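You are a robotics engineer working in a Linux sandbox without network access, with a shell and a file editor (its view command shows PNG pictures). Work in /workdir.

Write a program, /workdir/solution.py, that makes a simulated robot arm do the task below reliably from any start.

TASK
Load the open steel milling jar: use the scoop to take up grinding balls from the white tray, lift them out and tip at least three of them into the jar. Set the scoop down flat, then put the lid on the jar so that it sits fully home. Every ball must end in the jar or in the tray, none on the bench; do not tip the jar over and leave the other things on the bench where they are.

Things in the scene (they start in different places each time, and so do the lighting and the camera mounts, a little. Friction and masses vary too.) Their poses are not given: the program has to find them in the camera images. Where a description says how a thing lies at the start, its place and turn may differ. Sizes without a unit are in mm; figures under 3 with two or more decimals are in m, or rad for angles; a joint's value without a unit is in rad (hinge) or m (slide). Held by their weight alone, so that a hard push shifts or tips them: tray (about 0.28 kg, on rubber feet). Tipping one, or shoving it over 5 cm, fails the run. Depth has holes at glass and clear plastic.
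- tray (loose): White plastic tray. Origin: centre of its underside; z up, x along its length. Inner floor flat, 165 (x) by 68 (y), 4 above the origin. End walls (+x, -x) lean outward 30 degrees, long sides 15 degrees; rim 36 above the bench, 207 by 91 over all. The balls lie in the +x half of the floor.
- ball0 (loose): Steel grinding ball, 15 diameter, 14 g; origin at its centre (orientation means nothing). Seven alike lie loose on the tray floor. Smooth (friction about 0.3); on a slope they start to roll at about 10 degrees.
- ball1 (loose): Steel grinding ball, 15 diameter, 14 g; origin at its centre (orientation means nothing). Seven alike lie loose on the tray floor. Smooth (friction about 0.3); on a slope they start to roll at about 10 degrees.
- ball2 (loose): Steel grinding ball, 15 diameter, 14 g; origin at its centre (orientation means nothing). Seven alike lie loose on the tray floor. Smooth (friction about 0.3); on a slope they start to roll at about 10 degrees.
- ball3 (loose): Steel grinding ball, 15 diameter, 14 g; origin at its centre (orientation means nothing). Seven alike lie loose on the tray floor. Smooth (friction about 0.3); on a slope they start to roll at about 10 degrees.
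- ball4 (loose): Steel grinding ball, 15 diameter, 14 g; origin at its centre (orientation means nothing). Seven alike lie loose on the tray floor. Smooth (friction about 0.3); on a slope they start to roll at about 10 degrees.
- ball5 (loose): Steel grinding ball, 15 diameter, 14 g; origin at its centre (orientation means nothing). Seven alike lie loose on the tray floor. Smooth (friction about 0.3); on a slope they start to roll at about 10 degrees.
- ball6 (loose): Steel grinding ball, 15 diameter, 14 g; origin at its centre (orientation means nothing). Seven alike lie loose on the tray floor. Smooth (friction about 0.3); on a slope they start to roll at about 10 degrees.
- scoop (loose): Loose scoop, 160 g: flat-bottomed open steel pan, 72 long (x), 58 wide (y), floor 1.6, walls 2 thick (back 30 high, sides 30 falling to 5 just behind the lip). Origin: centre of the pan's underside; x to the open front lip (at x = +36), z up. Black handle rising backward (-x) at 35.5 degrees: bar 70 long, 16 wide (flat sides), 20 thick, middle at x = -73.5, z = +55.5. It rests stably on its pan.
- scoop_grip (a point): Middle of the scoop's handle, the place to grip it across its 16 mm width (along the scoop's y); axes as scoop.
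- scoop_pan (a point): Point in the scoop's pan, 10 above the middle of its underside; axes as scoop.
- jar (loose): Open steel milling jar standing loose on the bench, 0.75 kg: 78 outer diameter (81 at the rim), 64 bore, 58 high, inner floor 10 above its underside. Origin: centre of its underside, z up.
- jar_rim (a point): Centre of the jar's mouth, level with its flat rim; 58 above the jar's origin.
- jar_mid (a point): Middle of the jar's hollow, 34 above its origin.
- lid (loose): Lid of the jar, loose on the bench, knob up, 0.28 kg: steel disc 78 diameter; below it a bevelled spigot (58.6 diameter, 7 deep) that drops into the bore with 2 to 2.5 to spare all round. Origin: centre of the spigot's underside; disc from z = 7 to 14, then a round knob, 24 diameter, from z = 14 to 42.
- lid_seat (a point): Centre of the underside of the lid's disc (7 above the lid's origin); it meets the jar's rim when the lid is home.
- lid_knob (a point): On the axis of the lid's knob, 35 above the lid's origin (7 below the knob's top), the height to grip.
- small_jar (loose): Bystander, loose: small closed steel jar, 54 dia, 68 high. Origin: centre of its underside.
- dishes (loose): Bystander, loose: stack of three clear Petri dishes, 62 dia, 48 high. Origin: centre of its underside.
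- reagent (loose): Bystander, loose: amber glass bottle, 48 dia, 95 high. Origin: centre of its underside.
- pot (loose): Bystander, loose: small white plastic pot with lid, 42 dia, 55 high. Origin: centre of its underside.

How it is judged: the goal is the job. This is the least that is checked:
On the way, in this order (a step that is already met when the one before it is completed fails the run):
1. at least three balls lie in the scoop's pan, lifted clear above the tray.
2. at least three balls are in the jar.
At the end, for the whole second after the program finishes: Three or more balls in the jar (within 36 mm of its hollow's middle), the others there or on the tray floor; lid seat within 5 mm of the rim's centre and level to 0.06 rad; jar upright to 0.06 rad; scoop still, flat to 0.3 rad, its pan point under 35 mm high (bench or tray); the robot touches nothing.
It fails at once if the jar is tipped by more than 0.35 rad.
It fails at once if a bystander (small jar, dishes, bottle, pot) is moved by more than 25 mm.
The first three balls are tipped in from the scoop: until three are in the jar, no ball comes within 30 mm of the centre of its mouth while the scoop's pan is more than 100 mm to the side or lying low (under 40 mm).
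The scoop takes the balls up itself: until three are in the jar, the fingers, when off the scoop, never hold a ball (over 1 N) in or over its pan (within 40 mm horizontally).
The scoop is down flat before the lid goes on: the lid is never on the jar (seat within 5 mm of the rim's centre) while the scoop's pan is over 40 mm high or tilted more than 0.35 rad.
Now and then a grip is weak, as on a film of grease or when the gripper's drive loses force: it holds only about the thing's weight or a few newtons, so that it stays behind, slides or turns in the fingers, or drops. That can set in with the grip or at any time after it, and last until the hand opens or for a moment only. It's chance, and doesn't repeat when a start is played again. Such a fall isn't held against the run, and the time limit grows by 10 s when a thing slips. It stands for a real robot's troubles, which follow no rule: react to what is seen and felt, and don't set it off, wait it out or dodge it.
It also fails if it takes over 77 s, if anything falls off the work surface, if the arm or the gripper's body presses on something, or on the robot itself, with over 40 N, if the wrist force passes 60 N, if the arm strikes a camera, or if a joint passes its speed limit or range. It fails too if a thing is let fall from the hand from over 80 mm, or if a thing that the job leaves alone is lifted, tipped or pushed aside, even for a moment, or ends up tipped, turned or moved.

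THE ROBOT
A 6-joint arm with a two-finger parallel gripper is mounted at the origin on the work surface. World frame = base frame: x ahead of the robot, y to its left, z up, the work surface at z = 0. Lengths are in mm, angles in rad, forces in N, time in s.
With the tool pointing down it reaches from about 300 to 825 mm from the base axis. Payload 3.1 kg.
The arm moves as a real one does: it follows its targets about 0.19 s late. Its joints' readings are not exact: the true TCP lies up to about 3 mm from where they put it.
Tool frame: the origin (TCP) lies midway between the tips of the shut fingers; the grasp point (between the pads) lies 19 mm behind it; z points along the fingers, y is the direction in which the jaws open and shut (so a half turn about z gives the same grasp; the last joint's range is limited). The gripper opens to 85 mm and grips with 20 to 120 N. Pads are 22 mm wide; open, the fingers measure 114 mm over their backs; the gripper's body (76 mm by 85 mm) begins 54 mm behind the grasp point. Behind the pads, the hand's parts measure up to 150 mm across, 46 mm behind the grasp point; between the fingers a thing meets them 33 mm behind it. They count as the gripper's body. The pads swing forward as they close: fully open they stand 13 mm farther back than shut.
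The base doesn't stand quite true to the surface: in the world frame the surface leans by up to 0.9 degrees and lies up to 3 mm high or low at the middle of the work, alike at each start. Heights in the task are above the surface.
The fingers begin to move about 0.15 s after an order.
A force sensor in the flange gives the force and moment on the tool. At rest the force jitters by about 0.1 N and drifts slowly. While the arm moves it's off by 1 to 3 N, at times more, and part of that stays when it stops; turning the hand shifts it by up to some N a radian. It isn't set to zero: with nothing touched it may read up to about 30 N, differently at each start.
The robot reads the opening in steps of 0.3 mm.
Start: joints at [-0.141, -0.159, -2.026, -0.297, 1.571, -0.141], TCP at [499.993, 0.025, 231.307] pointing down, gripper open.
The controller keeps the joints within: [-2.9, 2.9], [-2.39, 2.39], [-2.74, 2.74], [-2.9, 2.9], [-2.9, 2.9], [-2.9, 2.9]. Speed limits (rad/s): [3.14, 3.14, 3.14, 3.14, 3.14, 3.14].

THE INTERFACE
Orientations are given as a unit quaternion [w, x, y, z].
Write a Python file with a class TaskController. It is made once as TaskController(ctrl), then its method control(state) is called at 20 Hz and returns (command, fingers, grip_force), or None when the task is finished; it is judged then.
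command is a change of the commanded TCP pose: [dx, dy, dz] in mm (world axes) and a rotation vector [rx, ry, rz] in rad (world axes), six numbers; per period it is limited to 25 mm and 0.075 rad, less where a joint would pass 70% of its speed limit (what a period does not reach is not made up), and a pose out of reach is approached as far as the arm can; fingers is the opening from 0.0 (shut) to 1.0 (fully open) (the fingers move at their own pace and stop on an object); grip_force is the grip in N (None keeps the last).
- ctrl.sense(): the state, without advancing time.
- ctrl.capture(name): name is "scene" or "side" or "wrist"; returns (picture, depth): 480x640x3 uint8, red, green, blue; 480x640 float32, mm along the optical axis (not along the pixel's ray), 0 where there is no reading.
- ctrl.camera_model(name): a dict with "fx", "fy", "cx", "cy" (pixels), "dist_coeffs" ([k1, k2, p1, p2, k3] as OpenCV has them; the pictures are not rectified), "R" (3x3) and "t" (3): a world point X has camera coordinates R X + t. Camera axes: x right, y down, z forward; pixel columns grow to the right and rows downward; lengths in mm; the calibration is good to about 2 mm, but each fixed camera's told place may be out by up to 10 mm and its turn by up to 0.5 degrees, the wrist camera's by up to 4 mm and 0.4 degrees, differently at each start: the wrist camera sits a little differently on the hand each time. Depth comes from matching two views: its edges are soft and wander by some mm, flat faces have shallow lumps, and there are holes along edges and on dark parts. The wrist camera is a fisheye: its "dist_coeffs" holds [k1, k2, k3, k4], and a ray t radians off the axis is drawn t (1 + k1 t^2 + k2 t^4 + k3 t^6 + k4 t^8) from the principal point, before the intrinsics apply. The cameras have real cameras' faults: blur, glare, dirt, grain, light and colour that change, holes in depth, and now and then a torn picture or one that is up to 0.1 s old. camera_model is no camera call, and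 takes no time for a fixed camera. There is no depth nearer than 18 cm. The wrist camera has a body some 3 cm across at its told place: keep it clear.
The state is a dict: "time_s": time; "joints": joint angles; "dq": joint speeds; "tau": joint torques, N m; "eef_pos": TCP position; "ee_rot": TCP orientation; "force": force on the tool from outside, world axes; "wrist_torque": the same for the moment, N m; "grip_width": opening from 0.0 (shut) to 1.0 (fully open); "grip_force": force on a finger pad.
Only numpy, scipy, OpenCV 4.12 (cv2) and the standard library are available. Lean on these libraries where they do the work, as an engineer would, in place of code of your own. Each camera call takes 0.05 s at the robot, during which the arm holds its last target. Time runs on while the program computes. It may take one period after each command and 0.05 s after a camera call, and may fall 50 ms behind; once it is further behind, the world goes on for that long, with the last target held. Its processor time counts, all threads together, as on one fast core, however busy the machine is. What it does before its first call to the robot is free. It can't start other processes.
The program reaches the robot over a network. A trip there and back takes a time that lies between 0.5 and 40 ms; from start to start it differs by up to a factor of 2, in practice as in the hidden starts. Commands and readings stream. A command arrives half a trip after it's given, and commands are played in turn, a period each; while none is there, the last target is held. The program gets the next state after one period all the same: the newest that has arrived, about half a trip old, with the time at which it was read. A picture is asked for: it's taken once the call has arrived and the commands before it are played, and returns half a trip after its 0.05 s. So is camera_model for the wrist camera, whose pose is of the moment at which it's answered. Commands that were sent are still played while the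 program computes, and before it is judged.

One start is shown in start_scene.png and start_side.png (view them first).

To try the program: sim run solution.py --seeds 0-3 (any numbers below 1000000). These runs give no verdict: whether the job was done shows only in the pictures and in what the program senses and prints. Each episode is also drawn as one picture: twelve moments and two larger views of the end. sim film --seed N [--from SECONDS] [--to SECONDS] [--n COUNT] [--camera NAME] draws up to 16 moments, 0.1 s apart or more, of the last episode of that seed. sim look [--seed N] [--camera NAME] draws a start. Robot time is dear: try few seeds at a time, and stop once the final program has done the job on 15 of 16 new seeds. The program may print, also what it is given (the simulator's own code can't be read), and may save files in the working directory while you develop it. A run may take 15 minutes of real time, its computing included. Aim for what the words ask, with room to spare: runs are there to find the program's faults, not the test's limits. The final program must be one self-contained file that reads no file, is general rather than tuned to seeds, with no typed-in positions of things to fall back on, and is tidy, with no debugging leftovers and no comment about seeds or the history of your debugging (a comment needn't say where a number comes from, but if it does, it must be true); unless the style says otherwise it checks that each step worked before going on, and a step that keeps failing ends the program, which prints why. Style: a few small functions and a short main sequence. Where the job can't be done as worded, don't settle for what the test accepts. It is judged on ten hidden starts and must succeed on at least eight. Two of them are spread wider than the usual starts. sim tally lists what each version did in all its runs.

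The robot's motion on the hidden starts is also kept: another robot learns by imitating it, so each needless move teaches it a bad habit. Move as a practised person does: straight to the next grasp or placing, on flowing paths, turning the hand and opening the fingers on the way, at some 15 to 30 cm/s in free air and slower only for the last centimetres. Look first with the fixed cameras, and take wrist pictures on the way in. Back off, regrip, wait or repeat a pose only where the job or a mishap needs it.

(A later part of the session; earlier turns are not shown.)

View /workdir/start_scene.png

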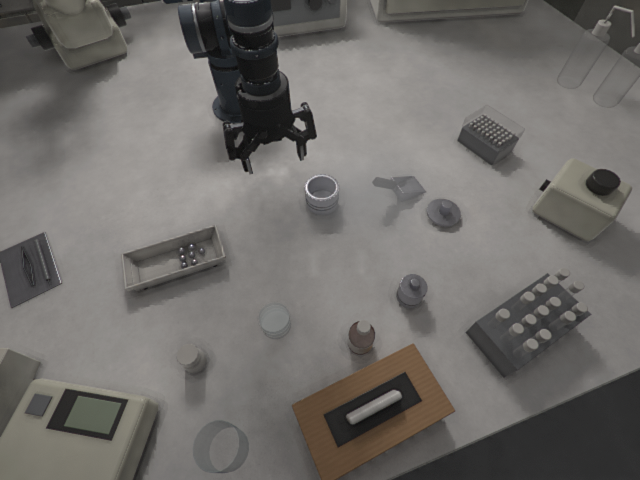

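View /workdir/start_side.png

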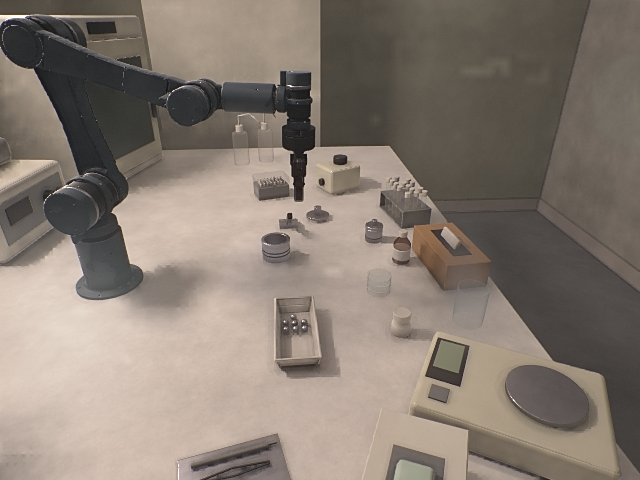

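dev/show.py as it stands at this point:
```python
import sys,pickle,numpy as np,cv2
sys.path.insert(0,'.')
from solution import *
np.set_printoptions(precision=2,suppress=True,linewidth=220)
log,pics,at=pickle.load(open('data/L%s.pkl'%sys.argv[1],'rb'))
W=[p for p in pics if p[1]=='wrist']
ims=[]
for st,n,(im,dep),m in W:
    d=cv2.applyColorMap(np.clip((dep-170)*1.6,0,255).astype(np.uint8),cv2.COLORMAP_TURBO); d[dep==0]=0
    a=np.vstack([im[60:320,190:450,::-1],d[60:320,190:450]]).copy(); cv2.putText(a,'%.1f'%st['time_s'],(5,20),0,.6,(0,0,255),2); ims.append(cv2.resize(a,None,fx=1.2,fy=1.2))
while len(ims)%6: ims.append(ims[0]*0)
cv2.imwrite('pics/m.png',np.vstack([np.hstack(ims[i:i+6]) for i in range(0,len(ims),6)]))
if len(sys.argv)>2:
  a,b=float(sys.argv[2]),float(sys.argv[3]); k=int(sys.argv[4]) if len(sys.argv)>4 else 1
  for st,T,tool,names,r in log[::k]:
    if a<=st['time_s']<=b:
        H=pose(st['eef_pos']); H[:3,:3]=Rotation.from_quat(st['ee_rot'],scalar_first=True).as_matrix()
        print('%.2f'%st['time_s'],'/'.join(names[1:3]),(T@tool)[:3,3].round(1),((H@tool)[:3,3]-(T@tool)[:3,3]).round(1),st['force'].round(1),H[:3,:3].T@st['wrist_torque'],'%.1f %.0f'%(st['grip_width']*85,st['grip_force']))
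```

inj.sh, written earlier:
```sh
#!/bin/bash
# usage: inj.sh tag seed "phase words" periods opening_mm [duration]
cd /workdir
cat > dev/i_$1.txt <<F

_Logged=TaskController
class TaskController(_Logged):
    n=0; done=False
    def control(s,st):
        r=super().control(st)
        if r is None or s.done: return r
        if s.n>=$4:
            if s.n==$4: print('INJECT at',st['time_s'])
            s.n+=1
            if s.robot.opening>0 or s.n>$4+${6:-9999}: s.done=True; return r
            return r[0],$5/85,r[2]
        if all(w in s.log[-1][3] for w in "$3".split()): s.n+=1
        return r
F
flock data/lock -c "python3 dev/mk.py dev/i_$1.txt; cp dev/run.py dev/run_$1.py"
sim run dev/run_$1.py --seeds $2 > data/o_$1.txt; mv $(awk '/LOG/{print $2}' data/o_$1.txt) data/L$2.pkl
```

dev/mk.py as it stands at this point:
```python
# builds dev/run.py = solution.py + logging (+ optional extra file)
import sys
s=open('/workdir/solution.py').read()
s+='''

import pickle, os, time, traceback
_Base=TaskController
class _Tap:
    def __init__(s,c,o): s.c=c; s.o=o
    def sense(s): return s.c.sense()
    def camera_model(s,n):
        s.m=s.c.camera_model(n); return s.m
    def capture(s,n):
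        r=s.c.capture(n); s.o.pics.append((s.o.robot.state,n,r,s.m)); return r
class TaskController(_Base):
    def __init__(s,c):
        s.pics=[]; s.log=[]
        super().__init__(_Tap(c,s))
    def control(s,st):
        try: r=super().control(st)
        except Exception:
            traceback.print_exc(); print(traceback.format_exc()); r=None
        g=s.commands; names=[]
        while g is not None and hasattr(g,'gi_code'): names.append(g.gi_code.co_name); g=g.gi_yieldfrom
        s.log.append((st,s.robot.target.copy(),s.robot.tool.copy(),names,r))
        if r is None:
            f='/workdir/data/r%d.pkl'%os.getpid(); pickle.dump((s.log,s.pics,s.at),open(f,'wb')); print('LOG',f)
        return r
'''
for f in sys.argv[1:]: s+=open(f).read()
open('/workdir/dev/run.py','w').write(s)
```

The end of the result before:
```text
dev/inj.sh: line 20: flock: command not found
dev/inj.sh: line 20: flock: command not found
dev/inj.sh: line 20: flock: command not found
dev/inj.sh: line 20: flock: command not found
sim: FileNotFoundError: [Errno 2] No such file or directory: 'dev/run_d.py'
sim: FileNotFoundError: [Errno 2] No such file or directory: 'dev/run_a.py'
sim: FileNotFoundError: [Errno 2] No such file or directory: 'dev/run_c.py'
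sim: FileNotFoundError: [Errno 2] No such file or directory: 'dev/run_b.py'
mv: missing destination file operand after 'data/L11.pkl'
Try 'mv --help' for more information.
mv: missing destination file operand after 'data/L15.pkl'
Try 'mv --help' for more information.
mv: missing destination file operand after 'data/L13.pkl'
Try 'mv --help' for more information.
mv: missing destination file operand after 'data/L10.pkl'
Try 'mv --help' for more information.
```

```bash
cd /workdir; sed -i "s|open('/workdir/dev/run.py','w')|import os; open(os.environ.get('OUT','/workdir/dev/run.py'),'w')|" dev/mk.py; sed -i 's|^flock.*|OUT=dev/run_$1.py python3 dev/mk.py dev/i_$1.txt|' dev/inj.sh
dev/inj.sh a 10 "pour carry" 14 15.8 & dev/inj.sh b 11 "pour carry" 14 22 8 & dev/inj.sh c 13 "scoop_balls carry" 16 22 8 & dev/inj.sh d 15 "put_lid_on carry" 22 30 8 & wait; cat data/o_[abcd].txt
```

```text
seed 10: ran (57.1 s, 1.42 s of it while the program computed)
  peaks (forces smoothed over 0.04 s; joint_speed as a share of its limit): {'wrist_N': 53.19, 'joint_speed': 0.5}
  printed:
       found tray standing [ 637.88 -221.77    1.6    -0.01    0.      1.41] 0.89
       found jar standing [582.14  81.48   0.07  -0.    -0.    -0.  ] 0.97
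       found lid standing [412.6  413.84  -1.94  -0.    -0.    -0.  ] 0.9
       found scoop standing [623.94 302.82  -0.8   -0.01   0.     1.43] 0.89
       scoop [ 1.5 -3.8 -1.9] 0.3 0.91 0.001
       in hand [ 0.601  0.692  0.114  0.     0.005 -0.   ] 0.97
       tray [-1.5 -6.8 -1. ] -0.6 0.91 0.006
       pan 3852 0.5 0
       floor 0.9023622240745413
       pan 2439 0.5 6
    INJECT at 10.6
    At 10.8 s the scoop slipped in the fingers.
       found lid standing [413.15 412.9   -2.06  -0.    -0.    -0.  ] 0.88
       found scoop standing [545.11 -71.83   0.62  -0.01   0.     1.39] 0.86
       count 1 0 0 [[646.0, 94.0, 8.0], [570.0, 35.0, 8.0], [546.0, 47.0, 8.0], [579.0, 6.0, 8.0], [675.0, 40.0, 8.0], [577.0, 21.0, 8.0]]
       ball [646.022  94.004   7.5  ] [-0.833 -0.99 ]
       ball [570.022  35.004   7.5  ] [  6.015 -15.971]
    At 25.0 s the fingers missed the ball.
       found lid standing [412.88 413.76  -2.07  -0.    -0.    -0.  ] 0.89
       found scoop standing [545.   -72.29   0.63  -0.01   0.     1.39] 0.87
       count 2 0 0 [[553.0, 0.0, 8.0], [546.0, 48.0, 8.0], [575.0, 22.0, 8.0], [676.0, 40.0, 8.0], [570.0, 35.0, 8.0]]
       ball [553.088   0.057   7.5  ] [-0.777 -2.041]
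    At 29.9 s the hand ran into something.
       found lid standing [411.95 413.24  -1.96  -0.    -0.    -0.  ] 0.91
       found scoop standing [545.16 -72.17   0.59  -0.01   0.     1.39] 0.88
       count 2 0 0 [[553.0, 1.0, 8.0], [570.0, 37.0, 8.0], [575.0, 22.0, 8.0], [546.0, 46.0, 8.0], [676.0, 40.0, 8.0]]
       ball [553.062   1.159   7.5  ] [-0.582 -2.141]
    At 34.3 s the hand ran into something.
       found lid standing [412.31 413.6   -1.96  -0.    -0.    -0.  ] 0.9
       found scoop standing [544.96 -71.58   0.63  -0.01   0.     1.38] 0.85
       count 2 0 0 [[574.0, 22.0, 8.0], [546.0, 47.0, 8.0], [676.0, 41.0, 8.0], [569.0, 37.0, 8.0], [553.0, 1.0, 8.0]]
       ball [574.007  22.042   7.5  ] [ 2.078 -4.011]
    At 39.1 s the hand ran into something.
       found lid standing [412.11 413.    -2.01  -0.    -0.    -0.  ] 0.9
       found scoop standing [544.91 -72.05   0.65  -0.01   0.     1.39] 0.87
       count 2 0 0 [[575.0, 22.0, 8.0], [553.0, 0.0, 8.0], [569.0, 37.0, 8.0], [545.0, 47.0, 8.0], [676.0, 40.0, 8.0]]
       ball [575.388  22.133   7.5  ] [-0.257 -4.131]
    At 45.3 s the ball slipped in the fingers.
       found lid standing [412.51 413.32  -2.01  -0.    -0.    -0.  ] 0.91
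       found scoop standing [544.92 -72.08   0.67  -0.01   0.     1.39] 0.86
       count 2 0 0 [[569.0, 20.0, 8.0], [545.0, 47.0, 8.0], [676.0, 40.0, 8.0], [566.0, 41.0, 8.0], [554.0, -1.0, 8.0]]
       ball [568.641  20.017   7.5  ] [ 0.374 -2.756]
       ball [544.641  47.017   7.5  ] [ 0.392 -2.974]
    At 55.8 s the hand ran into something.
    Stopped: the job keeps failing.
    LOG /workdir/data/r24713.pkl
seed 10 drawn, picture: /workdir/pics/film_43_10.png
1 run
seed 11: stopped at 30.28 s: the arm or the gripper's body pressed on something with over 40 N (arm forearm on table_c0) (30.28 s, 1.37 s of it while the program computed)
  peaks (forces smoothed over 0.04 s; joint_speed as a share of its limit): {'wrist_N': 6.09, 'joint_speed': 0.7}
  printed:
       found tray standing [ 579.94 -181.14    2.41   -0.01    0.01    1.34] 0.91
       found jar standing [455.38 -25.73   0.05  -0.01  -0.    -0.  ] 0.94
       found lid standing [621.52 267.34  -3.6   -0.01  -0.    -0.  ] 0.91
       found scoop standing [483.33 292.68  -4.22  -0.01   0.01   1.44] 0.88
       scoop [7. 1. 2.] 0.1 0.93 0.01
       in hand [ 0.968 -2.586  0.373 -0.     0.015 -0.   ] 0.98
       tray [ 1.6 -1.2 -2.5] -0.1 0.92 0.007
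       pan 3896 0.9 0
       floor 0.6399095426039694
       pan 2467 0.5 6
    INJECT at 10.475
    At 10.7 s the scoop slipped in the fingers.
       found lid standing [620.77 269.73  -3.64  -0.01  -0.    -0.  ] 0.91
       found scoop lying [ 449.27 -103.8     5.68    0.03   -0.03    1.23] 0.69
       count 1 0 0 []
       count 1 0 0 []
       count 1 0 0 []
       scoop [1.7 2.6 1.1] -2.6 0.52 0.121
       scoop [1.3 1.7 1.5] -1.9 0.52 0.107
       scoop [2.5 3.  1.5] -0.4 0.48 0.087
    At 17.5 s the scoop was not where it had been.
       found lid standing [621.32 269.1   -3.66  -0.01  -0.    -0.  ] 0.91
       found scoop lying [ 449.03 -103.47    5.43    0.04   -0.03    1.22] 0.7
       scoop [1.7 0.8 1.5] -2.4 0.53 0.107
       scoop [3.4 2.6 2.1] -1.4 0.52 0.091
       scoop [2.9 3.5 2.1] -2.4 0.51 0.12
    At 21.6 s the scoop was not where it had been.
       found lid standing [621.27 269.57  -3.72  -0.01  -0.    -0.  ] 0.91
       found scoop lying [ 448.53 -103.83    6.07    0.03   -0.04    1.23] 0.68
       scoop [2.  1.5 0.4] -2.5 0.52 0.097
       scoop [2.6 2.1 1.3] -2.9 0.53 0.107
       scoop [2.8 4.  1.7] -1.0 0.49 0.101
    At 25.6 s the scoop was not where it had been.
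       found lid standing [621.01 269.51  -3.72  -0.01  -0.    -0.  ] 0.9
       found scoop lying [ 407.56 -243.5   110.77    0.18   -2.04   -1.22] 0.8
seed 11 drawn, picture: /workdir/pics/film_45_11.png
1 run
seed 13: ran (28.32 s, 0.25 s of it while the program computed)
  peaks (forces smoothed over 0.04 s; joint_speed as a share of its limit): {'wrist_N': 8.59, 'joint_speed': 0.39}
  printed:
       found tray standing [ 561.43 -114.9     4.78   -0.01    0.      1.46] 0.92
       found jar standing [494.85 141.33   1.45  -0.01  -0.01  -0.  ] 0.98
       found lid standing [505.19 278.44  -0.02  -0.01  -0.01  -0.  ] 0.91
       found scoop standing [623.48 294.46   0.61  -0.01   0.     1.62] 0.9
       scoop [3.3 3.5 0.7] -0.5 0.92 0.01
       in hand [ 0.572 -2.342 -0.38   0.     0.013 -0.   ] 0.98
    INJECT at 4.4583
    At 4.7 s the scoop slipped in the fingers.
       scoop [  9.5 -23.5   0.2] -32.2 0.69 0.008
       scoop [-11.2 -17.4  -0.1] -2.5 0.85 0.0
       scoop [ 0.2  0.  -0. ] 0.2 0.85 0.0
       in hand [-3.066 -0.666 -2.642  0.     0.022 -0.   ] 0.98
       tray [-1.5  1.6 -1. ] -0.3 0.91 0.005
       pan 3807 0.7 0
       floor 0.6207694324200937
       pan 2635 0.0 5
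       jar [-0.1  2.4  0.4] 0.0 0.96 0.006
       pan 2619 0.1 5
       jar [-0.2  2.3  0.7] 0.0 0.83 0.003
       pan 2738 -0.3 0
       in jar 4 5 []
       pan 3292 -0.4 0
       lid [-0.2  3.9  1.4] 0.0 0.98 0.011
       jar [ 1.   0.  -0.4] 0.0 0.96 0.001
       lid True [ 0.083 -0.298 -0.001] [-2.572 -0.319  6.108]
       end [ 0.652 -0.745  0.233 -0.003  0.004  0.   ] 0.9729338842975207
    Done: at least 5 balls are in the jar and the lid is home.
    LOG /workdir/data/r24714.pkl
seed 13 drawn, picture: /workdir/pics/film_44_13.png
1 run
seed 15: ran (35.16 s, 0.27 s of it while the program computed)
  peaks (forces smoothed over 0.04 s; joint_speed as a share of its limit): {'wrist_N': 6.36, 'joint_speed': 0.34}
  printed:
       found tray standing [ 468.72 -205.42    4.18   -0.      0.01    1.35] 0.89
       found jar standing [662.74  48.43   2.26  -0.01   0.     0.  ] 0.97
       found lid standing [542.57 454.96   0.46  -0.01   0.     0.  ] 0.89
       found scoop standing [603.13 286.7    1.17  -0.     0.01   1.68] 0.91
       scoop [-1.8 -5.3 -0.3] 0.2 0.92 0.009
       in hand [ 0.663  1.345  0.007 -0.     0.014  0.   ] 0.98
       tray [-2.6 -6.  -0.4] -0.3 0.92 0.011
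       pan 3932 0.8 0
       floor 0.629350258193885
       pan 2740 0.4 5
       jar [-1.7 -5.4 -0.7] 0.0 0.93 0.01
       pan 2596 0.4 5
       jar [0.5 2.  0.6] 0.0 0.82 0.002
       pan 3675 -0.2 0
       in jar 4 5 []
       pan 3633 -0.3 0
       lid [-0.6 -4.3  0.2] 0.0 0.99 0.003
    At 19.7 s the lid slipped in the fingers.
       lid [-2.9 -1.2 -0. ] 0.0 0.98 0.0
    INJECT at 22.5417
    At 22.7 s the lid slipped in the fingers.
       lid [-15.8  -4.6   3.2] 0.0 0.87 0.004
       lid [-1.  -0.7  0. ] 0.0 0.88 0.0
    At 27.0 s the fingers missed the lid.
       lid [-12.1   0.9  -0. ] 0.0 0.84 0.001
       lid [ -2.  -12.8   0.1] 0.0 0.79 0.0
       lid [ -3.2 -19.4  -0. ] 0.0 0.99 0.001
       jar [0.6 0.1 0.7] -0.0 0.97 0.0
       lid True [ 0.032 -0.263 -0.01 ] [-1.194 -0.153  5.45 ]
       end [ 0.349  0.329  0.187  0.002 -0.001 -0.   ] 0.9789585547290117
    Done: at least 5 balls are in the jar and the lid is home.
    LOG /workdir/data/r24724.pkl
seed 15 drawn, picture: /workdir/pics/film_46_15.png
1 run
mv: missing destination file operand after 'data/L11.pkl'
Try 'mv --help' for more information.
```

View /workdir/pics/film_43_10.png

View /workdir/pics/film_45_11.png

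```bash
cd /workdir; python3 dev/show.py 10 10.4 14.5 2;  python3 dev/show.py 10 23.2 25.2 2; python3 dev/show.py 10 28.8 30.2 1; python3 dev/show.py 10 44 45.5 2; python3 dev/show.py 10 54.5 56.2 2; python3 dev/show.py 15 19.2 20.2 1
```

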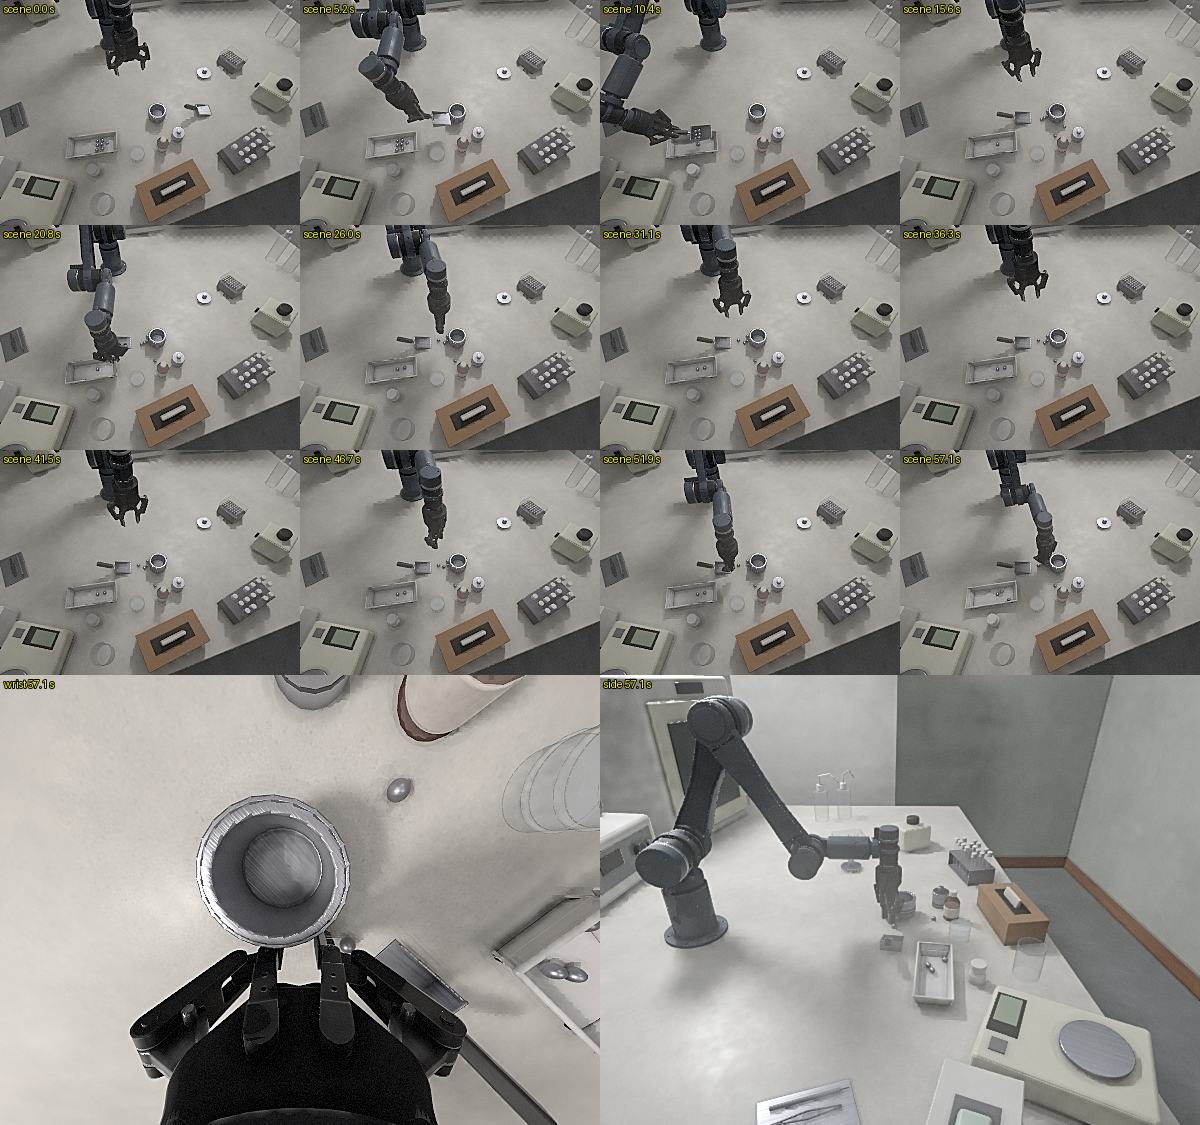

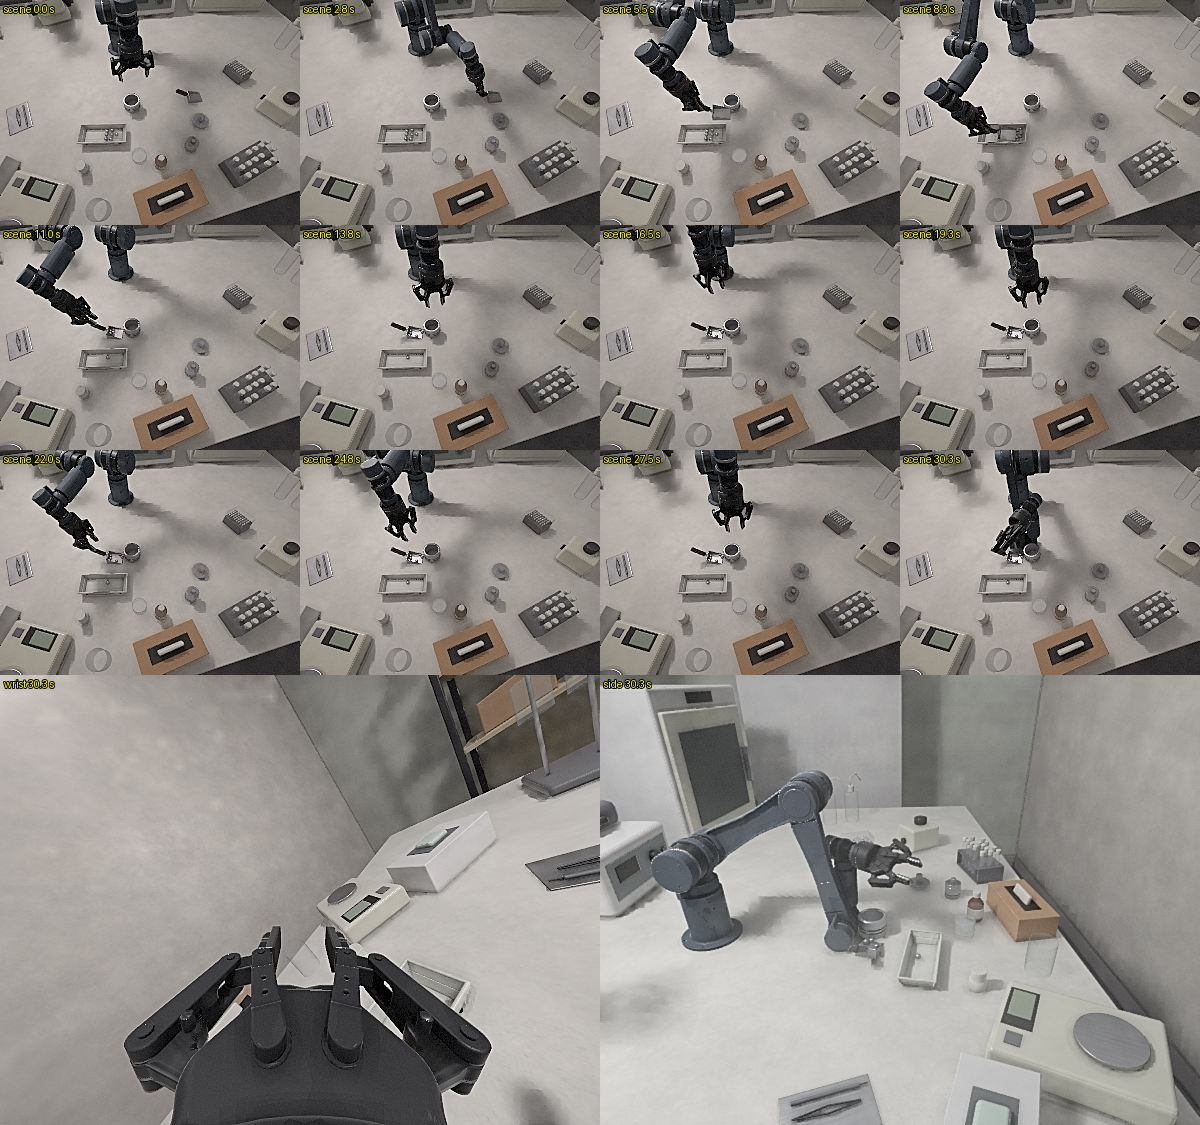

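```text
10.45 load_jar/pour [618.8 -66.7  94.3] [ 15.8 -57.4   0.5] [4.4 9.6 3.1] [ 0.08 -1.08 -0.39] 14.8 70
10.55 load_jar/pour [611.7 -42.2  94.3] [ 16.8 -58.9   1.8] [ 4.  10.4  3.7] [ 0.08 -1.06 -0.38] 14.8 70
10.65 load_jar/pour [604.6 -17.8  94.3] [ 17.2 -59.3   2.2] [ 3.3 10.7  3.5] [ 0.08 -1.06 -0.38] 14.8 70
10.75 load_jar/pour [597.4   6.7  94.3] [ 17.5 -59.5   2.4] [3.2 9.9 5.6] [ 0.07 -1.08 -0.39] 14.8 70
10.85 recover/lay_scoop_down [608.9 -31.4  98.7] [-0.6  3.4 -1.5] [ 3.1 11.6  4.8] [ 0.06 -0.78 -0.39] 15.7 7
10.95 recover/lay_scoop_down [608.  -36.1 104.4] [-3.  27.6 -6.6] [ 6.1 20.7  2.9] [ 0.14 -0.38 -0.4 ] 15.7 7
11.05 recover/lay_scoop_down [599.8 -26.1 108.7] [ 7.8  0.5 -6.7] [ 4.7 12.2  4.5] [-0.14 -0.66 -0.41] 15.7 7
11.15 recover/lay_scoop_down [586.8 -10.5 111.8] [ 19.4 -20.5  -8. ] [ 2.7 12.5  2. ] [ 0.34 -0.78 -0.41] 15.7 7
11.25 recover/lay_scoop_down [573.8   4.8 110. ] [ 26.7 -34.2  -1.6] [4.  8.5 4.5] [-0.02 -1.   -0.38] 15.7 7
11.35 recover/lay_scoop_down [565.4  14.6 105.6] [ 25.  -30.9   6. ] [ 3.9 10.4  5.5] [ 0.04 -0.75 -0.39] 15.7 7
11.45 recover/lay_scoop_down [561.8  18.8  98.7] [ 17.9 -21.3  13.2] [ 3.8 11.   4.8] [ 0.05 -0.7  -0.39] 15.7 7
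11.55 recover/lay_scoop_down [561.8  18.9  89.9] [ 9.6 -7.  18.9] [ 3.2 11.6  5.6] [ 0.05 -0.69 -0.39] 15.7 7
11.65 recover/lay_scoop_down [561.6  18.4  81.5] [ 5.  -1.2 21.2] [ 3.4 10.7  5.6] [ 0.02 -0.69 -0.4 ] 15.7 7
11.75 recover/lay_scoop_down [561.1  15.7  74.5] [ 2.8  3.2 20.6] [ 2.6 11.2  4.9] [ 0.09 -0.67 -0.39] 15.7 7
11.85 recover/lay_scoop_down [560.3  10.8  68.9] [ 3.3  7.3 18.9] [ 3.4 10.2  5.6] [-0.03 -0.7  -0.39] 15.7 7
11.95 recover/lay_scoop_down [559.    3.7  64.8] [ 3.2 13.5 14.4] [ 3.9 10.9  4.9] [-0.   -0.65 -0.39] 15.7 7
12.05 recover/lay_scoop_down [557.7  -4.   61. ] [ 3.3 17.4 11.4] [ 4.  11.4  4.4] [ 0.   -0.66 -0.41] 15.7 7
12.15 recover/lay_scoop_down [556.5 -11.1  56.8] [ 3.2 17.5 10.4] [ 4.2 11.1  5. ] [-0.01 -0.65 -0.39] 15.7 7
12.25 recover/lay_scoop_down [555.4 -17.4  51.8] [ 3.9 15.5 11.9] [ 3.3  9.8 10.8] [ 0.07 -0.36 -0.38] 15.7 7
12.35 recover/lay_scoop_down [554.4 -23.   46.1] [ 3.  11.5 12.5] [ 4.8 10.4  8.8] [-0.11 -0.41 -0.4 ] 15.7 7
12.45 recover/lay_scoop_down [553.6 -27.9  39.9] [ 2.2  7.7 13.2] [3.3 8.9 9. ] [-0.01 -0.54 -0.4 ] 15.7 7
12.55 recover/lay_scoop_down [552.9 -32.2  33.4] [ 2.1  8.5 14.2] [ 3.  10.2  7.7] [-0.01 -0.47 -0.39] 15.7 7
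12.65 recover/lay_scoop_down [552.3 -35.5  26.6] [ 2.1  7.2 15.3] [ 4.  10.3  7.9] [-0.05 -0.48 -0.39] 15.7 7
12.75 recover/lay_scoop_down [551.9 -37.9  19.5] [ 1.3  6.3 15.5] [ 3.9 10.1  8.2] [-0.05 -0.5  -0.4 ] 15.7 6
12.85 recover/lay_scoop_down [551.7 -39.2  13.3] [ 0.9  4.6 15. ] [4.  9.7 7.7] [-0.05 -0.49 -0.39] 15.7 6
12.95 recover/lay_scoop_down [551.6 -40.    8.5] [ 0.5  3.2 13. ] [ 4.  10.5  7.7] [-0.05 -0.49 -0.4 ] 15.7 6
13.05 recover/lay_scoop_down [551.5 -40.4   5.1] [ 0.2  2.1 10.1] [ 3.3 10.6  7. ] [-0.05 -0.49 -0.39] 15.7 6
13.15 recover/lay_scoop_down [551.6 -40.4   3. ] [0.  1.  7.2] [ 3.5 10.8  7.2] [-0.05 -0.5  -0.41] 15.7 6
13.25 recover/lay_scoop_down [551.6 -40.4   1.5] [-0.   0.5  5. ] [ 3.8 10.5  7.1] [-0.06 -0.5  -0.4 ] 15.7 6
13.35 recover/lay_scoop_down [551.6 -40.4   0.7] [-0.   0.2  3.3] [ 3.5 10.6  6.8] [-0.05 -0.48 -0.4 ] 15.7 6
13.45 recover/lay_scoop_down [551.6 -40.4   0.5] [ 0.7 -0.2  2.5] [ 3.1 10.4 10.5] [ 0.15 -0.31 -0.41] 15.7 6
13.55 recover/lay_scoop_down [ 533.  -145.9   47.5] [ 0.7 -0.5  1.8] [ 3.7 10.  11.7] [ 0.01 -0.39 -0.39] 15.7 6
13.65 recover/lay_scoop_down [ 533.  -145.9   47.5] [ 0.6 -0.4  1.1] [ 3.7  9.6 11.2] [-0.09 -0.37 -0.38] 15.7 6
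13.75 recover/release [ 533.  -145.9   47.5] [-0.3  0.2 -0.3] [ 3.8 11.4  6.6] [-0.02 -0.55 -0.4 ] 21.7 0
13.85 recover/look_down_from [ 533.  -145.9   49.1] [-0.6  0.3 -2.4] [ 4.  10.4  7.2] [-0.03 -0.55 -0.39] 36.5 0
13.95 recover/look_down_from [ 533.  -145.9   57.4] [ -0.6   0.3 -10.7] [ 4.1 10.6  7.1] [-0.03 -0.55 -0.4 ] 43.9 0
14.05 recover/look_down_from [ 533.  -145.9   72.3] [ -1.4   0.6 -25.7] [ 3.8 10.5  6. ] [-0.04 -0.59 -0.38] 43.9 0
14.15 recover/look_down_from [ 533.  -145.9   93.7] [ -3.5   1.9 -42.2] [ 3.3 10.9  5.1] [ 0.02 -0.57 -0.39] 43.9 0
14.25 recover/look_down_from [ 532.8 -145.   115.8] [ -3.    0.8 -50.7] [ 4.  10.6  5.5] [-0.02 -0.56 -0.39] 43.9 0
14.35 recover/look_down_from [ 531.7 -140.4  133.5] [ -1.4  -4.1 -49.5] [ 3.5 10.9  6.3] [-0.03 -0.56 -0.38] 43.9 0
14.45 recover/look_down_from [ 529.9 -132.3  146.9] [  0.6 -12.5 -42.4] [3.4 9.6 6.5] [-0.04 -0.55 -0.36] 43.9 0
23.23 recover/gather_strays [568.5  29.2  55.2] [ 3.7  1.5 23.5] [ 3.3 10.2  7.5] [-0.14 -0.39 -0.31] 27.9 0
23.32 recover/gather_strays [568.6  28.9  46.8] [ 2.   1.5 22. ] [2.9 9.6 7.7] [-0.17 -0.39 -0.29] 27.9 0
23.48 recover/gather_strays [569.1  27.5  38.6] [ 0.1  2.5 16.7] [3.4 9.9 7.2] [-0.16 -0.38 -0.3 ] 27.9 0
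23.58 recover/gather_strays [570.1  24.9  30.8] [-0.7  4.8 18. ] [ 3.6 10.5  7.9] [-0.18 -0.4  -0.31] 27.9 0
23.68 recover/gather_strays [571.5  21.2  23.2] [-2.   8.3 17.7] [ 3.9 11.3  7.6] [-0.15 -0.36 -0.32] 27.9 0
23.78 recover/gather_strays [572.9  17.5  16.1] [-2.8  9.5 17. ] [ 3.8 10.6  7.3] [-0.17 -0.38 -0.32] 27.9 0
23.88 recover/gather_strays [573.9  14.9  10.2] [-3.4  8.4 14.5] [4.  9.8 7. ] [-0.17 -0.38 -0.31] 27.9 0
23.98 recover/gather_strays [574.4  13.5   5.7] [-4.  6. 11.] [ 3.4 10.5  7.2] [-0.19 -0.39 -0.31] 27.9 0
24.08 recover/gather_strays [574.5  13.2  14.4] [-1.8  3.2 -2.2] [ 5.3 11.  13.7] [-0.5  -0.23 -0.33] 27.9 3
24.18 recover/gather_strays [574.5  13.2  15. ] [-2.4  0.6 -5.5] [ 3.3 10.6  5.4] [-0.14 -0.38 -0.31] 27.9 0
24.28 recover/gather_strays [574.5  13.2  15.6] [-1.5 -1.8 -5.4] [3.9 9.7 7.1] [-0.16 -0.39 -0.31] 27.9 0
24.38 recover/gather_strays [574.5  13.2  15.9] [-1.8 -3.9 -5.3] [ 3.3 10.1  7.1] [-0.18 -0.39 -0.31] 27.9 0
24.48 recover/gather_strays [574.5  13.2  15.9] [-1.  -4.8 -3.1] [ 3.2 10.4  7.2] [-0.17 -0.35 -0.31] 27.9 0
24.58 recover/gather_strays [574.5  13.2  15.9] [-0.6 -4.6 -1.7] [3.4 9.9 6.9] [-0.17 -0.39 -0.3 ] 14.8 0
24.68 recover/gather_strays [574.5  13.2  15.9] [-0.3 -3.4 -0.9] [ 3.3 10.2  7.3] [-0.17 -0.38 -0.3 ] 0.6 0
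24.78 recover/gather_strays [574.5  13.2  15.9] [-0.2 -2.1 -0.4] [ 3.2 10.2  7.3] [-0.18 -0.38 -0.3 ] 0.0 0
24.88 recover/gather_strays [574.5  13.2  15.9] [-0.1 -1.1 -0.2] [ 3.2 10.1  7.3] [-0.17 -0.37 -0.3 ] 0.0 0
24.98 recover/gather_strays [574.5  13.2  15.9] [-0.1 -0.5 -0.1] [ 3.4 10.   7.2] [-0.17 -0.37 -0.3 ] 0.0 0
25.08 recover/release [574.5  12.8  15.8] [0.  0.1 0. ] [ 3.4 10.   7.2] [-0.17 -0.38 -0.3 ] 0.0 0
25.18 recover/look_down_from [574.5  12.8  17.6] [ 0.   0.2 -1.7] [3.4 9.9 7.1] [-0.17 -0.38 -0.3 ] 0.0 0
28.84 recover/gather_strays [547.1  -0.   46.7] [-0.1 -2.  20.5] [ 2.5 11.7  7.4] [-0.44 -0.22  0.23] 27.9 0
28.94 recover/gather_strays [547.1  -0.1  42.5] [-0.2 -1.3 16. ] [ 2.4 12.6  6.8] [-0.44 -0.23  0.24] 27.9 0
28.99 recover/gather_strays [547.   -0.2  38.2] [-0.  -0.8 17. ] [ 2.6 12.2  7.5] [-0.43 -0.24  0.23] 27.9 0
29.04 recover/gather_strays [547.   -0.4  34. ] [ 0.4 -0.4 18.2] [ 2.7 12.1  7.1] [-0.43 -0.23  0.22] 27.9 0
29.09 recover/gather_strays [546.9  -0.6  29.7] [ 0.5  0.  18.8] [ 2.6 11.8  7.1] [-0.44 -0.23  0.22] 27.9 0
29.14 recover/gather_strays [546.8  -0.9  25.4] [ 0.5  0.4 19.1] [ 2.9 12.1  7.4] [-0.44 -0.24  0.22] 27.9 0
29.19 recover/gather_strays [546.7  -1.1  21.2] [ 0.5  0.7 19.3] [ 2.  11.7  7.4] [-0.43 -0.24  0.21] 27.9 0
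29.24 recover/gather_strays [546.6  -1.4  17.3] [ 0.5  0.9 19. ] [ 2.3 12.4  7.1] [-0.45 -0.24  0.22] 27.9 0
29.29 recover/gather_strays [546.5  -1.6  13.8] [ 0.5  1.1 18.2] [ 1.9 12.8  7.3] [-0.44 -0.24  0.23] 27.9 0
29.34 recover/gather_strays [546.4  -1.8  10.7] [ 0.5  1.3 17. ] [ 2.  12.5  7.1] [-0.44 -0.23  0.23] 27.9 0
29.39 recover/gather_strays [546.4  -1.9   8.1] [ 0.4  1.4 15.6] [ 2.5 12.6  7.3] [-0.45 -0.24  0.23] 27.9 0
29.44 recover/gather_strays [546.4  -2.    5.8] [ 0.3  1.5 14. ] [ 2.4 12.7  6.7] [-0.44 -0.22  0.23] 27.9 0
29.49 recover/gather_strays [546.3  -2.    3.9] [ 0.2  1.6 12.3] [ 3.  12.6  7.4] [-0.44 -0.24  0.22] 27.9 0
29.54 recover/gather_strays [546.3  -2.    2.5] [ 0.1  1.6 10.5] [ 2.  12.3  7.2] [-0.45 -0.24  0.24] 27.9 0
29.59 recover/gather_strays [546.3  -2.    1. ] [0.1 1.6 9.1] [ 2.2 12.   7.1] [-0.44 -0.23  0.23] 27.9 0
29.64 recover/gather_strays [546.3  -2.   -0.4] [0.  1.6 8.2] [ 2.2 12.1  6.9] [-0.44 -0.24  0.23] 27.9 0
29.69 recover/gather_strays [546.3  -2.   -1.9] [0.  1.6 7.6] [ 2.1 12.1  6.9] [-0.43 -0.23  0.23] 27.9 0
29.74 recover/gather_strays [546.3  -2.   -3.3] [0.1 1.6 7.2] [ 2.4 11.8  7.1] [-0.42 -0.23  0.21] 27.9 0
29.79 recover/gather_strays [546.3  -2.   -4.6] [0.1 1.5 6.8] [ 2.  12.4  7. ] [-0.41 -0.23  0.23] 27.9 0
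29.84 recover/gather_strays [546.3  -2.   -5.6] [0.1 1.2 6.3] [ 2.1 12.1  7.4] [-0.44 -0.23  0.23] 27.9 0
29.89 recover/gather_strays [546.3  -2.    1.3] [ 0.8  1.  -1.1] [-8.9 13.8 23.7] [-0.16 -2.74  0.34] 27.9 8
29.94 recover/release [547.3  -0.9   0.1] [-0. -0.  0.] [-28.1  13.   46.9] [-0.24 -6.17  0.2 ] 27.9 20
29.99 recover/release [547.3  -0.9   0.1] [0.2 0.1 0. ] [-19.7  11.   34.3] [-0.41 -4.42  0.  ] 27.9 13
30.04 recover/release [547.3  -0.9   0.1] [ 0.2  0.  -0. ] [-27.8  12.7  47.7] [-0.05 -6.17  0.  ] 27.9 20
30.09 recover/look_down_from [547.3  -0.9   2. ] [ 0.2  0.  -1.8] [-21.   12.7  36.4] [-0.02 -4.67 -0.  ] 27.9 14
30.14 recover/look_down_from [547.3  -0.9   5.6] [ 0.1 -2.7 -5.7] [-4.2  6.7 18.9] [-1.53 -1.57  0.1 ] 33.8 6
30.19 recover/look_down_from [547.3  -0.9  11. ] [ -0.2  -4.1 -11.8] [ 2.4 10.7  8.5] [-0.65 -0.46  0.12] 41.2 0
44.03 recover/gather_strays [573.6  12.3   5.8] [ 0.1  3.6 14. ] [ 2.7 10.5  7.4] [-0.17 -0.37 -0.3 ] 27.9 0
44.13 recover/gather_strays [573.6  12.2   2.5] [ 0.   2.6 10.6] [ 3.2 10.2  7.4] [-0.18 -0.38 -0.29] 27.9 0
44.23 recover/gather_strays [573.6  12.2  -0.4] [-0.   1.5  8.2] [3.1 9.5 7.6] [-0.18 -0.39 -0.29] 27.9 0
44.33 recover/gather_strays [573.6  12.2  -3.3] [0.1 0.8 7.3] [3.1 9.8 7.2] [-0.17 -0.39 -0.3 ] 27.9 0
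44.43 recover/gather_strays [573.6  12.2  -5.6] [0.1 0.4 6.3] [3.3 9.7 7.4] [-0.17 -0.38 -0.3 ] 27.9 0
44.53 recover/gather_strays [573.6  12.2   1.6] [ 1.   0.3 -1.5] [-26.1  10.5  47. ] [ 6.16 -1.86 -0.39] 28.2 20
44.63 recover/gather_strays [573.6  12.2   2.2] [ 1.   0.3 -2.1] [-22.8   9.7  40.2] [ 5.25 -1.77 -0.42] 28.2 16
44.73 recover/gather_strays [573.6  12.2   2.7] [ 0.8  0.3 -2.5] [-10.2   9.4  24.8] [ 2.61 -1.2  -0.37] 28.2 9
44.83 recover/gather_strays [573.6  12.2   3. ] [ 0.6  0.3 -2.8] [ 0.8  9.6 14.9] [ 0.48 -0.61 -0.32] 28.2 4
44.93 recover/gather_strays [573.6  12.2   3. ] [ 0.3  0.3 -2.8] [ 6.1 10.   9.9] [-0.62 -0.27 -0.29] 27.9 1
45.03 recover/gather_strays [573.6  12.2   3. ] [ 0.1  0.8 -2.2] [ 1.6 10.6 12.8] [ 0.29 -0.41 -0.3 ] 14.8 3
45.13 recover/gather_strays [573.6  12.2   7.9] [ 0.1  0.8 -7. ] [ 5.6 10.5  9.1] [-0.53 -0.3  -0.31] 12.8 20
45.23 recover/gather_strays [573.6  12.2  19.3] [ -1.    0.6 -18.2] [ 3.  10.1  5.9] [-0.14 -0.39 -0.3 ] 12.8 19
45.33 recover/release [572.5  12.2   7.5] [-0.1  0.  -1.4] [ 3.  10.   6.7] [-0.17 -0.38 -0.3 ] 13.9 5
45.43 recover/release [572.5  12.2   6.1] [ 1.5 -0.6  9.3] [ 4.4 10.2 10.7] [-0.25 -0.38 -0.31] 13.9 5
54.50 recover/gather_strays [539.5  44.   63.5] [ 6.5 -0.1 23.6] [ 2.2 11.4  8.7] [-0.31 -0.31 -0.02] 27.9 0
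54.60 recover/gather_strays [539.5  44.   55. ] [ 4.1  1.3 23.6] [ 2.4 11.2  7.8] [-0.34 -0.35 -0.01] 27.9 0
54.70 recover/gather_strays [539.5  43.9  46.6] [ 2.3  1.2 22.2] [ 2.9 11.6  7.7] [-0.36 -0.35 -0.01] 27.9 0
54.85 recover/gather_strays [539.5  43.6  38.1] [ 0.8  1.1 17.7] [ 2.7 11.6  7.1] [-0.37 -0.35 -0.02] 27.9 0
54.95 recover/gather_strays [539.6  43.1  29.5] [ 0.7  1.5 19.2] [ 2.8 11.3  7.8] [-0.36 -0.35 -0.01] 27.9 0
55.05 recover/gather_strays [539.7  42.3  21. ] [ 0.2  2.1 19.5] [ 2.1 11.   7.7] [-0.37 -0.34 -0.  ] 27.9 0
55.15 recover/gather_strays [539.8  41.6  13.6] [ 0.   2.7 18.3] [ 2.5 10.6  7.3] [-0.35 -0.35 -0.02] 27.9 0
55.25 recover/gather_strays [539.8  41.2   7.9] [-0.2  3.  15.6] [ 2.4 11.3  7.4] [-0.36 -0.33 -0.  ] 27.9 0
55.35 recover/gather_strays [539.9  41.    3.7] [-0.2  2.2 12.3] [ 2.6 11.3  7.3] [-0.36 -0.34 -0.  ] 27.9 0
55.45 recover/gather_strays [539.9  41.    0.8] [-0.1  1.3  9.2] [ 2.5 11.1  6.7] [-0.35 -0.34 -0.01] 27.9 0
55.55 recover/gather_strays [539.9  41.   -2.1] [-0.   0.7  7.6] [ 2.6 11.   7.3] [-0.35 -0.33 -0.02] 27.9 0
55.65 recover/gather_strays [539.9  41.   -4.8] [0.1 0.2 6.8] [ 2.2 11.1  7.5] [-0.37 -0.34 -0.  ] 27.9 0
55.75 recover/gather_strays [539.9  41.    1.1] [ 0.6  0.1 -1.1] [-4.8 11.9 17.8] [ 0.41 -1.63 -0.02] 27.9 4
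19.24 pick_lid/grasp [542.  450.8  19.7] [-0.5  1.   1.5] [-4.3 -2.3  3.5] [-0.02  0.17 -0.14] 38.3 0
19.29 pick_lid/grasp [542.  450.8  19.7] [-0.3  0.7  1. ] [-4.7 -2.   3.6] [-0.03  0.18 -0.15] 30.8 0
19.34 pick_lid/grasp [542.  450.8  19.7] [ 0.6 -0.3  0.9] [-3.6 -1.8  4. ] [-0.05  0.18 -0.14] 23.4 0
19.39 put_lid_on/carry [542.  450.8   1.3] [ 1.  -0.3 -0.6] [-4.6 -1.7  9.6] [ 0.13  0.06 -0.13] 21.7 42
19.44 put_lid_on/carry [542.  450.8   4.8] [ 1.  -0.4 -4.1] [-4.9 -1.7  5.2] [ 0.06  0.13 -0.13] 21.7 41
19.49 put_lid_on/carry [542.  450.8  10.1] [ 0.9 -0.4 -9.4] [-4.9 -1.7  5.5] [ 0.11  0.09 -0.13] 21.7 41
19.54 put_lid_on/carry [542.  450.8  17.2] [  1.   -0.4 -16.5] [-5.1 -1.7  5.6] [ 0.12  0.07 -0.12] 21.7 41
19.59 put_lid_on/carry [542.  450.8  26. ] [  0.9  -0.4 -25.3] [-3.1 -0.4  5.6] [-0.21  0.39 -0.13] 21.7 41
19.64 put_lid_on/carry [542.  450.8  36.5] [ -0.5  -1.3 -35.8] [-3.8 -1.7  1.3] [-0.09  0.21 -0.14] 22.5 16
19.69 put_lid_on/carry [542.  450.8  48.9] [ -1.7  -2.2 -45.7] [-3.9 -1.8  0.6] [-0.09  0.18 -0.14] 22.5 13
19.74 recover/release [541.1 449.5  49. ] [ -0.9  -1.3 -19.7] [-4.2 -2.1  1.3] [-0.13  0.2  -0.14] 22.5 10
19.79 recover/release [540.2 448.2  29.4] [-0.2 -0.8  7.8] [-5.  -2.7  2.4] [-0.07  0.13 -0.15] 22.5 5
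19.84 recover/release [540.2 448.2  29.4] [ 0.7 -0.4 15.7] [-5.2 -2.4  5.3] [-0.02  0.15 -0.15] 16.9 0
19.89 pick_lid/approach [540.3 448.3  30.4] [ 1.9  0.6 17.7] [-2.8 -1.1  7. ] [-0.11  0.27 -0.14] 8.9 0
19.94 pick_lid/approach [540.3 448.4  32.4] [ 0.8 -0.3 11.6] [-4.8 -2.   3.5] [-0.01  0.18 -0.14] 14.8 0
19.99 pick_lid/approach [540.5 448.6  35.5] [ 0.8 -0.5  5.1] [-4.3 -1.9  2.9] [-0.03  0.18 -0.14] 21.9 0
20.04 pick_lid/approach [540.6 448.9  39.7] [ 1.3 -0.5 -0.8] [-4.1 -2.1  3.5] [-0.03  0.19 -0.14] 29.7 0
20.09 pick_lid/approach [540.8 449.2  44.8] [ 1.1 -0.8 -7.2] [-4.1 -1.7  3.1] [-0.03  0.17 -0.14] 37.1 0
20.14 pick_lid/approach [541.1 449.5  51. ] [  0.9  -1.2 -13.4] [-4.5 -2.1  3.1] [-0.02  0.16 -0.14] 43.3 0
20.19 pick_lid/approach [541.3 449.9  57.2] [  0.8  -1.3 -19.1] [-4.2 -1.6  4.4] [-0.01  0.2  -0.14] 43.9 0
```

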